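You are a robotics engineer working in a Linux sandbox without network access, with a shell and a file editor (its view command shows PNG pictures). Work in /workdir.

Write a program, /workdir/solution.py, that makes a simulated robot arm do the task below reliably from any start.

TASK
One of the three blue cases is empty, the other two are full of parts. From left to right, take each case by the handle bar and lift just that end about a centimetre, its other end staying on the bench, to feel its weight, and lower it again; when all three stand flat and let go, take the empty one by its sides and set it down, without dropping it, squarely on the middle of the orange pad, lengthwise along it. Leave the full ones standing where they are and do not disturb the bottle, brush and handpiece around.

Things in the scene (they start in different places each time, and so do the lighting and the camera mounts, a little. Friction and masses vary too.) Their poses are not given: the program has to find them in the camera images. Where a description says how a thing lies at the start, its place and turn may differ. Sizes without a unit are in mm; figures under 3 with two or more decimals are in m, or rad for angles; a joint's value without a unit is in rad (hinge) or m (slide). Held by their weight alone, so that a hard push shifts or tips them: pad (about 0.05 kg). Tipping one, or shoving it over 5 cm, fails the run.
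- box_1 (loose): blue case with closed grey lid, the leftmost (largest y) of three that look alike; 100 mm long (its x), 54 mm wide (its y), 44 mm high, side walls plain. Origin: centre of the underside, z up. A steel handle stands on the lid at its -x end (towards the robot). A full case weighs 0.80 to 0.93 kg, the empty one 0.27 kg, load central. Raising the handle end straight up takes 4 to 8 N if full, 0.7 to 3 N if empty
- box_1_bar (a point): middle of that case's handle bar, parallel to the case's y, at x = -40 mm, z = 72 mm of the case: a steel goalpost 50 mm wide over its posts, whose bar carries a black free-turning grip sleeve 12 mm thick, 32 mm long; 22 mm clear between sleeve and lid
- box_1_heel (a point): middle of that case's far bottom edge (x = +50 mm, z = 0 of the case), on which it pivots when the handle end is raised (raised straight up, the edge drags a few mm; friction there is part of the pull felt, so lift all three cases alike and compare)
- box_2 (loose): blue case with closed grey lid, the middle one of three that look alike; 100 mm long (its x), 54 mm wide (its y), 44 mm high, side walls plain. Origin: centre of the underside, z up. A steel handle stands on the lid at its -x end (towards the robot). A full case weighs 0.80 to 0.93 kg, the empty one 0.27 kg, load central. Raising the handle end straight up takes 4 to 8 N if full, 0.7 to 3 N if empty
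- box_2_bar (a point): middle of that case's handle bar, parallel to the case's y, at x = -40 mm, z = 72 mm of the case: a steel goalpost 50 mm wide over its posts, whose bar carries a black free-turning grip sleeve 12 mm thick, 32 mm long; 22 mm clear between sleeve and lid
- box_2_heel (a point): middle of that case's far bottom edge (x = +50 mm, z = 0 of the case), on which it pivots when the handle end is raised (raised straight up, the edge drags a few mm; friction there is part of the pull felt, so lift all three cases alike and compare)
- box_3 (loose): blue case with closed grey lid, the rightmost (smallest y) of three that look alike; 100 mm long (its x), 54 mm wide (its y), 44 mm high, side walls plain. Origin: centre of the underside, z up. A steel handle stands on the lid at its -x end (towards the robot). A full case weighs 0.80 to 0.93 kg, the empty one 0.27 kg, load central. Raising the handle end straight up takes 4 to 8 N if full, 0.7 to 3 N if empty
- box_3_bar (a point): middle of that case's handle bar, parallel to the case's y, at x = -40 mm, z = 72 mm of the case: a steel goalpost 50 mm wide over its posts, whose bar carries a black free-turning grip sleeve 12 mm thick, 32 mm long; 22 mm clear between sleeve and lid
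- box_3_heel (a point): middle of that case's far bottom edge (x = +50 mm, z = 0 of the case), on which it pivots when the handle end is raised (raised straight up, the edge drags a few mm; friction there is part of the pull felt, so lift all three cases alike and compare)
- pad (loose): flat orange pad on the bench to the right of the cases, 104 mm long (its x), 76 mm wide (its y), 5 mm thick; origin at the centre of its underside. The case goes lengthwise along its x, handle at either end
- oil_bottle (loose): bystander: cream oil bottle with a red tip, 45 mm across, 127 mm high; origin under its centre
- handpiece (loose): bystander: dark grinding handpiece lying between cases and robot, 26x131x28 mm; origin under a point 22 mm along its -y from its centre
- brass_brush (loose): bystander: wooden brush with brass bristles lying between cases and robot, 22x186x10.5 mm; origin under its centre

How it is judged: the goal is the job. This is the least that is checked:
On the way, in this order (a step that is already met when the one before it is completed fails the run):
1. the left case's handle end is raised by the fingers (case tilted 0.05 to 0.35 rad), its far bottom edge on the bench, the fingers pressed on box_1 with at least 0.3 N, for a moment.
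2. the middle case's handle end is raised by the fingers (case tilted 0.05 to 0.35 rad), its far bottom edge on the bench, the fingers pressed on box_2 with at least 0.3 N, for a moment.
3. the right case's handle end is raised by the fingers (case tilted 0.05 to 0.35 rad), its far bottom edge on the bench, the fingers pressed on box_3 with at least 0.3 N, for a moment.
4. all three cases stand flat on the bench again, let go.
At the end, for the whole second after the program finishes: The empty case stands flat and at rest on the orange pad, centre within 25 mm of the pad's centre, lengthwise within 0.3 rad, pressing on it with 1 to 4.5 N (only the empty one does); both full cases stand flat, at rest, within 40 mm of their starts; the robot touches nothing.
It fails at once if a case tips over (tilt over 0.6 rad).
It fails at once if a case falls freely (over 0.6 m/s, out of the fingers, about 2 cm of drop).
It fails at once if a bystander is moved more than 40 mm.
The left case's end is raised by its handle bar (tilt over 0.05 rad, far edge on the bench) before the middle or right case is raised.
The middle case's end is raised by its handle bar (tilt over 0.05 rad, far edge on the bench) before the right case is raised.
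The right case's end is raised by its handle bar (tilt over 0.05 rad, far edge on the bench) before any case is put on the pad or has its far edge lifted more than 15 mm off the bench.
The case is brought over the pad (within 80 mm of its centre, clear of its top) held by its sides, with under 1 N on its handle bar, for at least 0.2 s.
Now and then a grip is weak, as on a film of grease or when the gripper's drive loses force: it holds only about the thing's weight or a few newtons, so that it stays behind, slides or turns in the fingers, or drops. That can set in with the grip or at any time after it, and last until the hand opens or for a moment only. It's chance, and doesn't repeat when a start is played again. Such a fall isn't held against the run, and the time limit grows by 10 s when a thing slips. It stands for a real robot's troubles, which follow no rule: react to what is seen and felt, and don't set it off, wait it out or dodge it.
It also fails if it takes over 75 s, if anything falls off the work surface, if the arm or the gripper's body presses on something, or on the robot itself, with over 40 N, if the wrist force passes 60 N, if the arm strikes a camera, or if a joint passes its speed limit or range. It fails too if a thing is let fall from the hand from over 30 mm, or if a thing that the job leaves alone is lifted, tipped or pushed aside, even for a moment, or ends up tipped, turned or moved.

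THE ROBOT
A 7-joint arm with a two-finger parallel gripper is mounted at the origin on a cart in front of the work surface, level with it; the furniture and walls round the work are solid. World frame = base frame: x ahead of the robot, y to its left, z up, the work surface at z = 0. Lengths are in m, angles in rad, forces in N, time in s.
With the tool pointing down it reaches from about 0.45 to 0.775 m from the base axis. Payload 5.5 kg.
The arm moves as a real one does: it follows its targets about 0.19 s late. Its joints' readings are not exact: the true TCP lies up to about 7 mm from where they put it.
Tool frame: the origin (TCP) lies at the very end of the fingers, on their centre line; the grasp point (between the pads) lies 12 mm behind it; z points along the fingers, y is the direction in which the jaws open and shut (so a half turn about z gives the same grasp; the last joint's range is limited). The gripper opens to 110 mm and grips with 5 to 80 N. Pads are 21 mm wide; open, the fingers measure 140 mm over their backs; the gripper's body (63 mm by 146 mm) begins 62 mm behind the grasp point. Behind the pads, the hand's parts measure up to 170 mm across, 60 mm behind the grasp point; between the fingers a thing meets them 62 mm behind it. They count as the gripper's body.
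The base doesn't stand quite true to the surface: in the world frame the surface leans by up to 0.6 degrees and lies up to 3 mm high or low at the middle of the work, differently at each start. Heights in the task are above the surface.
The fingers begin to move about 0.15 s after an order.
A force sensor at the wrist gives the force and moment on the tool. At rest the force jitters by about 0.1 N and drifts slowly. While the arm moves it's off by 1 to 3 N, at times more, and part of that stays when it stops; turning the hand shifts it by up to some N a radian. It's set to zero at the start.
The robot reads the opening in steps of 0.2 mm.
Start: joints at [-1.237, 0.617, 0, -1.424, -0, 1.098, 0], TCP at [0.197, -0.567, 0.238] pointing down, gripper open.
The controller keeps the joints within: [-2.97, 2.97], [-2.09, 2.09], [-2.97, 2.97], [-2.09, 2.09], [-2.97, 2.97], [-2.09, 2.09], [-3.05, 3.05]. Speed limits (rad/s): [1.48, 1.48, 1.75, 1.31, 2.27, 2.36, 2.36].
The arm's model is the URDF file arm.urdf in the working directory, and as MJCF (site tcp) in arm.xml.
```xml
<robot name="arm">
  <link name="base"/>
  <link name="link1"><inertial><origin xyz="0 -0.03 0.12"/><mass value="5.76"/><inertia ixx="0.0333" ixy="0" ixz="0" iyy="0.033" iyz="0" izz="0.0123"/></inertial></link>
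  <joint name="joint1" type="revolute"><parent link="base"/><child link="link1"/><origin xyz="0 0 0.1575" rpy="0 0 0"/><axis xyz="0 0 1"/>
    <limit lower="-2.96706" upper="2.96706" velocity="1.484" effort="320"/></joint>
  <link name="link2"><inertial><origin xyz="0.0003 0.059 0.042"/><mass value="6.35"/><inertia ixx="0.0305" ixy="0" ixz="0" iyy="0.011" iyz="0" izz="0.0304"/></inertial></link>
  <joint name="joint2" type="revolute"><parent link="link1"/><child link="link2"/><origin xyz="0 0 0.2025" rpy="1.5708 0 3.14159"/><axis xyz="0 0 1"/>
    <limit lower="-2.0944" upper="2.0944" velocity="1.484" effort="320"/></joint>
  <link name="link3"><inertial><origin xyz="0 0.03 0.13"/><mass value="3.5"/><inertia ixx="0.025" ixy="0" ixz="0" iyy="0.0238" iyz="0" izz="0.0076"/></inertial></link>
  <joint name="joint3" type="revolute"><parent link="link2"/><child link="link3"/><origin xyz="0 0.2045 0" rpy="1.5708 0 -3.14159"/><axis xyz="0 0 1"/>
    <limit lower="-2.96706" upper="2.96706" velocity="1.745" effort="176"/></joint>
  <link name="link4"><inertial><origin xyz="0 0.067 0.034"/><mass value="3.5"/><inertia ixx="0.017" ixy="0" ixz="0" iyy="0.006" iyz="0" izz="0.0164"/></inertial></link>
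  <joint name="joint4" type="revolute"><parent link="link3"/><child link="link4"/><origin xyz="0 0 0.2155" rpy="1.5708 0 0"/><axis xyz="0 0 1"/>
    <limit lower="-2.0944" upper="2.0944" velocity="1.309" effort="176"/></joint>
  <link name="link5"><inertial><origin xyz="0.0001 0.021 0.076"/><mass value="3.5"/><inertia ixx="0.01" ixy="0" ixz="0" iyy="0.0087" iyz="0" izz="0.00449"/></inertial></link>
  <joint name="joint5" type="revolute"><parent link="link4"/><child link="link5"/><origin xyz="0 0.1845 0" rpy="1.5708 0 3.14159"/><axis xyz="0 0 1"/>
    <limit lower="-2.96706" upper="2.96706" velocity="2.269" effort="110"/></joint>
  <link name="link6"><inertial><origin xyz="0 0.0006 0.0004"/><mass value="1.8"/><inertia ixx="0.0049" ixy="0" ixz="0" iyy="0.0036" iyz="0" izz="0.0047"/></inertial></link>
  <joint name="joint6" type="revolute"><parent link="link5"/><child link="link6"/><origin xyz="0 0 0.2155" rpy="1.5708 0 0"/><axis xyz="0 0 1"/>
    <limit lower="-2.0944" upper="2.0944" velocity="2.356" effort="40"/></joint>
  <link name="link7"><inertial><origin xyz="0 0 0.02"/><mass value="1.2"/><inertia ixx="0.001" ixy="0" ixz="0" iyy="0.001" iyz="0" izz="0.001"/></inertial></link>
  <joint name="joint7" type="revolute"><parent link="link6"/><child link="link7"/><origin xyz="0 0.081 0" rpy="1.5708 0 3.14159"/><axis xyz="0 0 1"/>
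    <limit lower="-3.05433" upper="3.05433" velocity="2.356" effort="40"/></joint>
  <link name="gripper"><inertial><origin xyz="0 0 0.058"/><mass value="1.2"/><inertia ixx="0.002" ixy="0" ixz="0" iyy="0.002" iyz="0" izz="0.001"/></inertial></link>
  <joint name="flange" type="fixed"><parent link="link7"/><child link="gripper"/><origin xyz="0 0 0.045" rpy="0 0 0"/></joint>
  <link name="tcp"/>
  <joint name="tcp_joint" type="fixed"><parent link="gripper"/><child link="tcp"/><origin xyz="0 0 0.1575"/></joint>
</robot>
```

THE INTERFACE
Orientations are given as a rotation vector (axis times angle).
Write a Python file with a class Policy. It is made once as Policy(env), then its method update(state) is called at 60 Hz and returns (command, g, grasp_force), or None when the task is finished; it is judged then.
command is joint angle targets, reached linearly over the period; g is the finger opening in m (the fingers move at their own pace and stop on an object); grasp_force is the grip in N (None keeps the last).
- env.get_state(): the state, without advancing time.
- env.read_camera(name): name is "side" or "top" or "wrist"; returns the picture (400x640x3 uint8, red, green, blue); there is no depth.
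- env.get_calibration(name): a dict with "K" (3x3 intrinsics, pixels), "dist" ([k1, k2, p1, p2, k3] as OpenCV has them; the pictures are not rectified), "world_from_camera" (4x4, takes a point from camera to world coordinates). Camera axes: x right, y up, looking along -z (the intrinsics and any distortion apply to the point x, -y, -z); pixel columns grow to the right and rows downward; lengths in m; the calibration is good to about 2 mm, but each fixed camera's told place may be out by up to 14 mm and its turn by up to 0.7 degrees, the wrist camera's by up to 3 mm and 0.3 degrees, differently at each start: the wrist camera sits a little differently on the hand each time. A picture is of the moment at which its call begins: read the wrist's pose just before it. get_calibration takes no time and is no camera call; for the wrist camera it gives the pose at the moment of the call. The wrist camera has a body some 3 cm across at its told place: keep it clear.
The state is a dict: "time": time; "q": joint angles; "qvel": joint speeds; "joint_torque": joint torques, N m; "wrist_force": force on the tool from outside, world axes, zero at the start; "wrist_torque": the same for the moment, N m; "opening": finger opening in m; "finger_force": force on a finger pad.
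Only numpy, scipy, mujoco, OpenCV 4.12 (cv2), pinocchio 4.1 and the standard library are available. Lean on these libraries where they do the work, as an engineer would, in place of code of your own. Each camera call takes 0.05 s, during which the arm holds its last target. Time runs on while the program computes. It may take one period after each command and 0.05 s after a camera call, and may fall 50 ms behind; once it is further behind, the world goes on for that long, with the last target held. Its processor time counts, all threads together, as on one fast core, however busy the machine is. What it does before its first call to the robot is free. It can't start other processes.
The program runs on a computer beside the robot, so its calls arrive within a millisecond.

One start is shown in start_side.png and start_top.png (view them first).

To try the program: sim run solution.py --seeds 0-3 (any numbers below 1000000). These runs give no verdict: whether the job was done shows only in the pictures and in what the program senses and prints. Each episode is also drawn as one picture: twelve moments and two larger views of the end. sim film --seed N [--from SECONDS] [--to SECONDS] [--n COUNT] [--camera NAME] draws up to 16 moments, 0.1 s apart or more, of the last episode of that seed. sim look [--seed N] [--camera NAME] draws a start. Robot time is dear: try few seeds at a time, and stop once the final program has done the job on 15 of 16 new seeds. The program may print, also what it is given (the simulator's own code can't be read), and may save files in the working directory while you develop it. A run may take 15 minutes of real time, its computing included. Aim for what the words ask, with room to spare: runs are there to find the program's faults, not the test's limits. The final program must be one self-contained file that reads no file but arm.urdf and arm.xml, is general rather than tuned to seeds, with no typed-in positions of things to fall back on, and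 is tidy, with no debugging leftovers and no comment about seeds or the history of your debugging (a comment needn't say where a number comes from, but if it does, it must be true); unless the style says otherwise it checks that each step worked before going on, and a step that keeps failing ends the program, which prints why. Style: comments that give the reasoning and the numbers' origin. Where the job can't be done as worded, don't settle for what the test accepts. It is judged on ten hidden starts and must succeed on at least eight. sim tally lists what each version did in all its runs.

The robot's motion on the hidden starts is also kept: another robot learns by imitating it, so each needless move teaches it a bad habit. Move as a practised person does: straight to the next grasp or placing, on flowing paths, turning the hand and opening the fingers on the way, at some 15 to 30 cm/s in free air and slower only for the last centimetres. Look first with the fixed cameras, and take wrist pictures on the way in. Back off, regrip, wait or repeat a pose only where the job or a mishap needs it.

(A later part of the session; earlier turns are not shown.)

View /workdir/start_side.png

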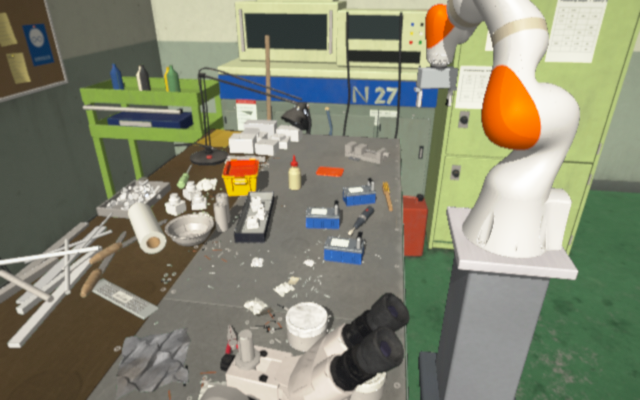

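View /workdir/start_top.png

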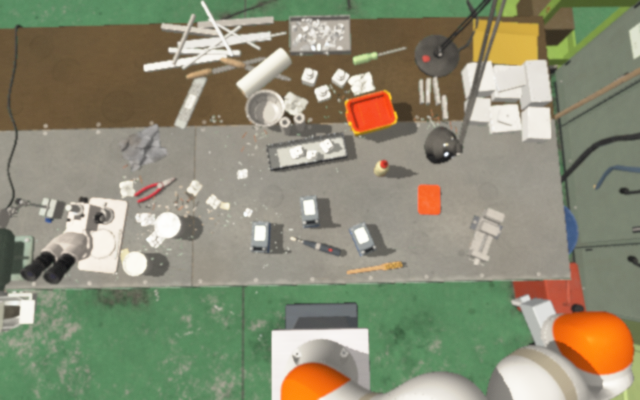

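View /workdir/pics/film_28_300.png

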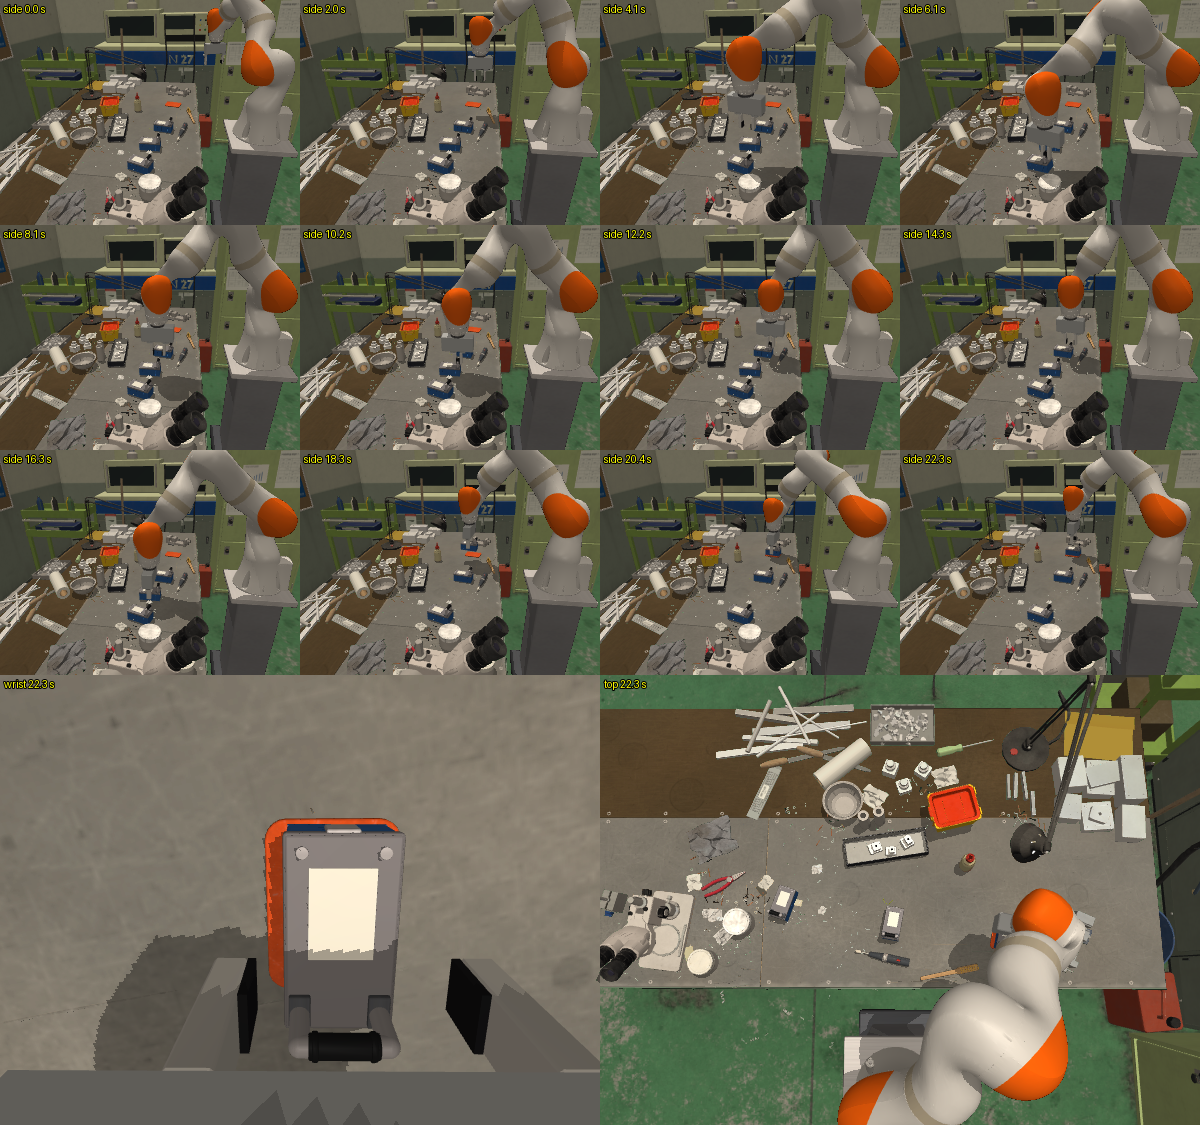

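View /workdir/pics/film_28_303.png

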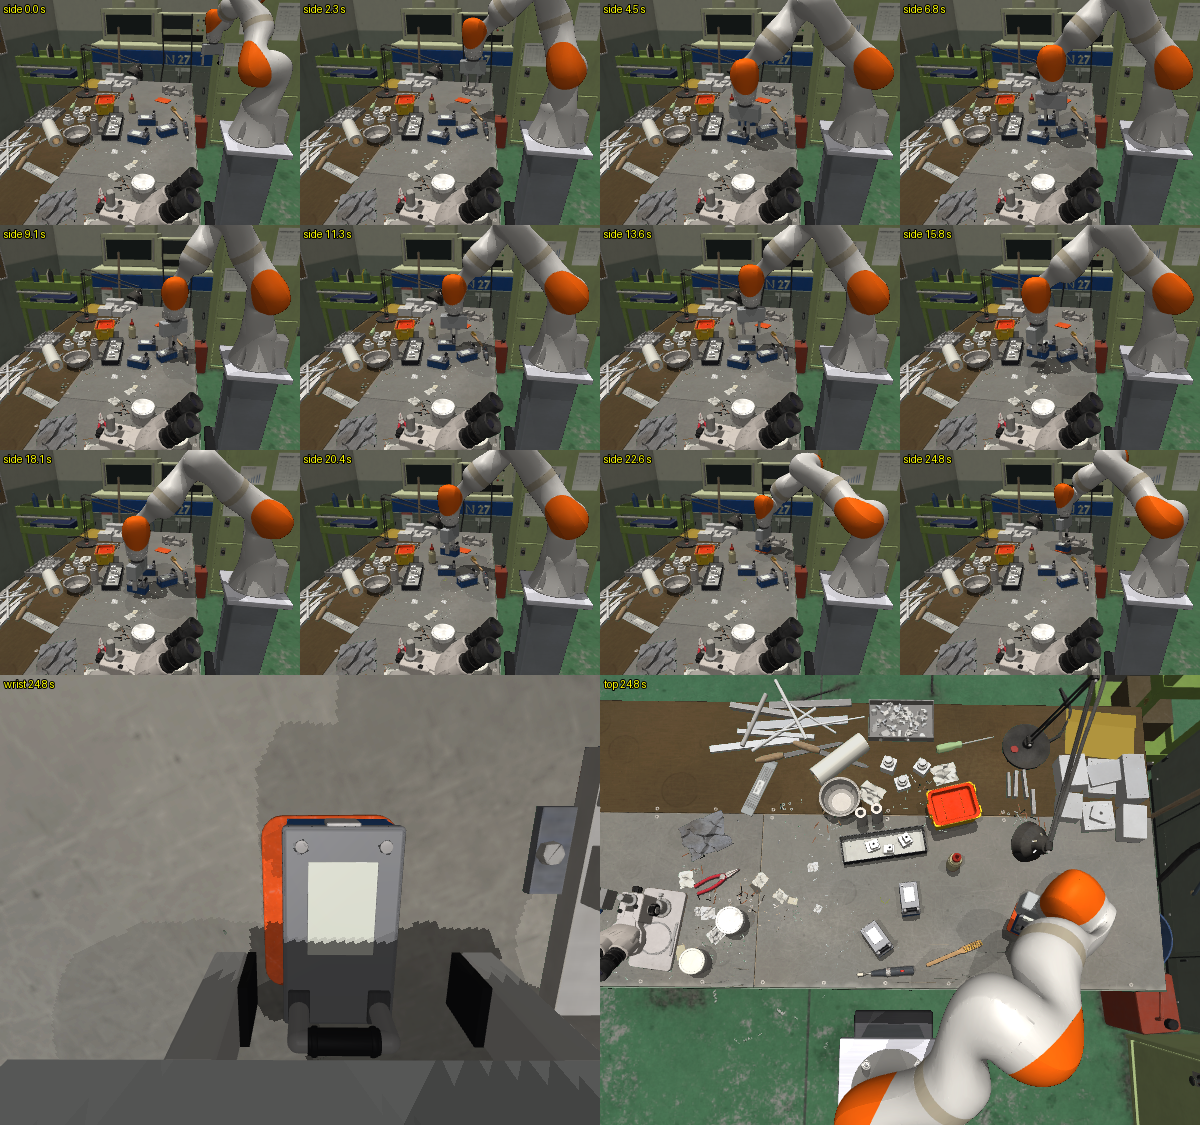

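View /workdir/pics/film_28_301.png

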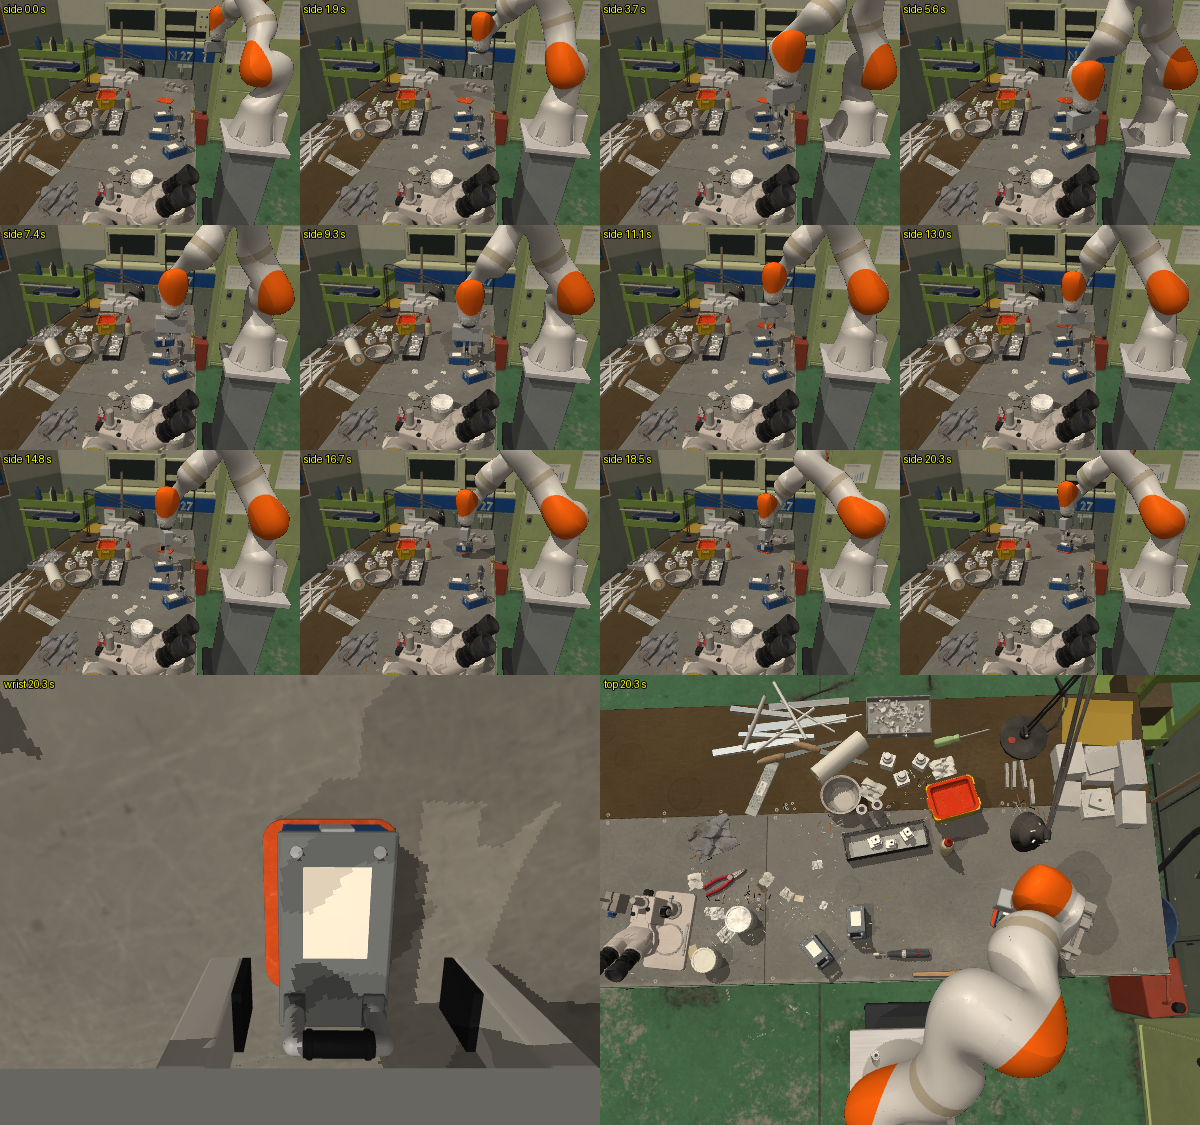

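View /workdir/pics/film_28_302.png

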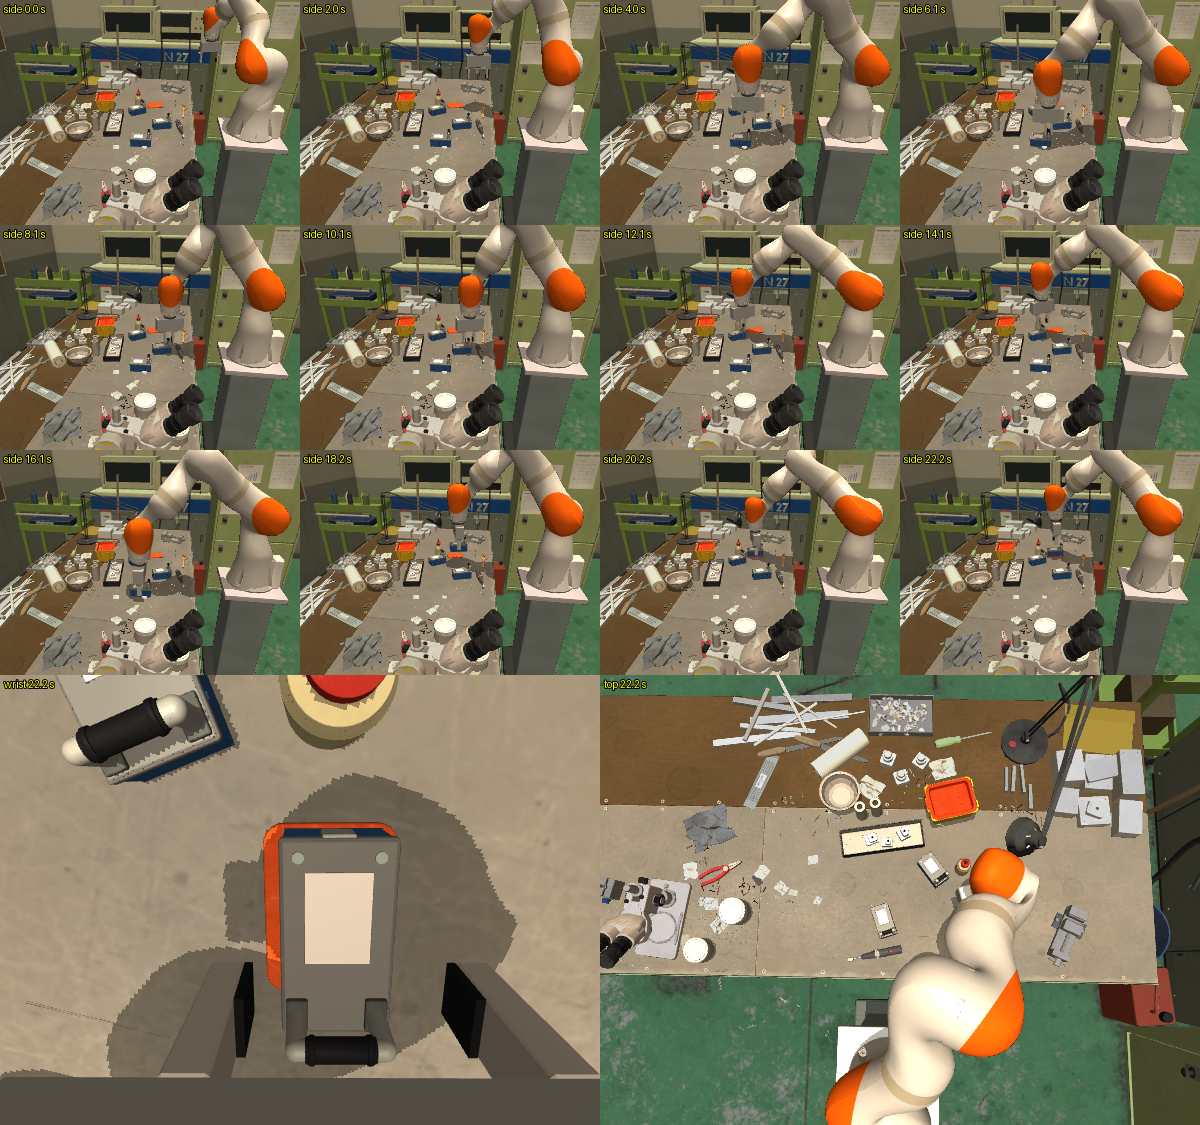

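```bash
cd /workdir && cp solution.py dev/plain.py && cat dev/t14.py; sim run solution.py --seeds 304-307
```

```text
from plain import *
import pickle,time
np.set_printoptions(precision=2,suppress=True,linewidth=220)
LK=pickle.load(open('dev/looks.pkl','rb'));from collections import Counter;C=Counter();worst=0;wg=0;sp=0
for s in range(100,160):
    top=Shot(*LK['top',s]);side=Shot(*LK['side',s]);P=Policy.__new__(Policy)
    P.cases,P.pad=find_cases(top,side),find_pad(top);P.bottle,P.lamp=find_bottle(top,side),find_lamp(top,side,P.pad)
    for i in range(3):
        t=time.process_time();gr=P.choose_side_grip(i);wg=max(wg,time.process_time()-t);P.path=Path(gr.place(P.cases[i]));g=P.plan(i,gr)
        try:
            while True: t=time.process_time();next(g);worst=max(worst,time.process_time()-t)
        except StopIteration as e: r=e.value
        except Failure as e: print(s,i,e);continue
        start=P.path.goal;goal=nearest_turn(gr.place(P.pad_target(r.half_turn)),start)
        P.path.level_to(goal[2],r.set_off(P.path,goal));room=Clearance(*P.surroundings(i),CASE[1],gr.held);ts=np.arange(0,P.path.end+.3,PERIOD);pl=P.path.at(ts)
        gaps=np.array([room.at(p) for p in pl]);C[tuple(r)]+=1
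        A=Arm(np.array([np.arctan2(start[1],start[0]),.9,0,-1.3,0,.9,wrist_turn(start)]))
        for _ in range(60): A.follow(start,start)
        Q=np.array([A.follow(p,goal) for p in pl]);err=max(np.abs(A.tool(q)-frame(np.r_[p,0])@TOOL_FROM_HAND).max() for q,p in zip(Q,pl))
        v=(abs(np.diff(Q,axis=0)).max(0)*60/JOINT_SPEED_LIMITS);sp=max(sp,v.max())
        if gaps.min()<.009 or gr!=SIDE_GRIPS[0] or err>1e-3: print(s,i,tuple(gr),tuple(r),round(gaps.min(),4),'at',round(ts[gaps.argmin()]/P.path.end,2),'wrist',round(wrist_turn(goal),2),'err',round(err,4),v,P.lamp)
print(C.most_common(),worst,wg,sp)
seed 304: ran (21.09 s, 0.12 s of it while the program computed)
  peaks (forces smoothed over 0.04 s; joint_speed as a share of its limit): {'wrist_N': 7.67, 'joint_speed': 0.72}
  printed:
    14.0 s: Pulls [5.7 5.4 1.5] N: case 3 is the empty one.
    19.0 s: The case stands on the pad, 0.9 mm and 0.01 rad from true.
seed 305: ran (20.87 s, 0.11 s of it while the program computed)
  peaks (forces smoothed over 0.04 s; joint_speed as a share of its limit): {'wrist_N': 5.7, 'joint_speed': 0.81}
  printed:
    13.5 s: Pulls [5.3 2.  4.5] N: case 2 is the empty one.
    18.8 s: The case stands on the pad, 0.8 mm and 0.00 rad from true.
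seed 306: ran (21.8 s, 0.12 s of it while the program computed)
  peaks (forces smoothed over 0.04 s; joint_speed as a share of its limit): {'wrist_N': 5.84, 'joint_speed': 0.55}
  printed:
    13.7 s: Pulls [4.7 1.5 5.5] N: case 2 is the empty one.
    19.8 s: The case stands on the pad, 0.5 mm and 0.01 rad from true.
seed 307: ran (20.94 s, 0.12 s of it while the program computed)
  peaks (forces smoothed over 0.04 s; joint_speed as a share of its limit): {'wrist_N': 24.35, 'joint_speed': 0.74}
  printed:
    13.8 s: Pulls [5.7 2.  5.1] N: case 2 is the empty one.
    18.9 s: The case stands on the pad, 1.2 mm and 0.01 rad from true.
seed 304 drawn, picture: /workdir/pics/film_32_304.png
seed 305 drawn, picture: /workdir/pics/film_32_305.png
seed 306 drawn, picture: /workdir/pics/film_32_306.png
seed 307 drawn, picture: /workdir/pics/film_32_307.png
4 run
```

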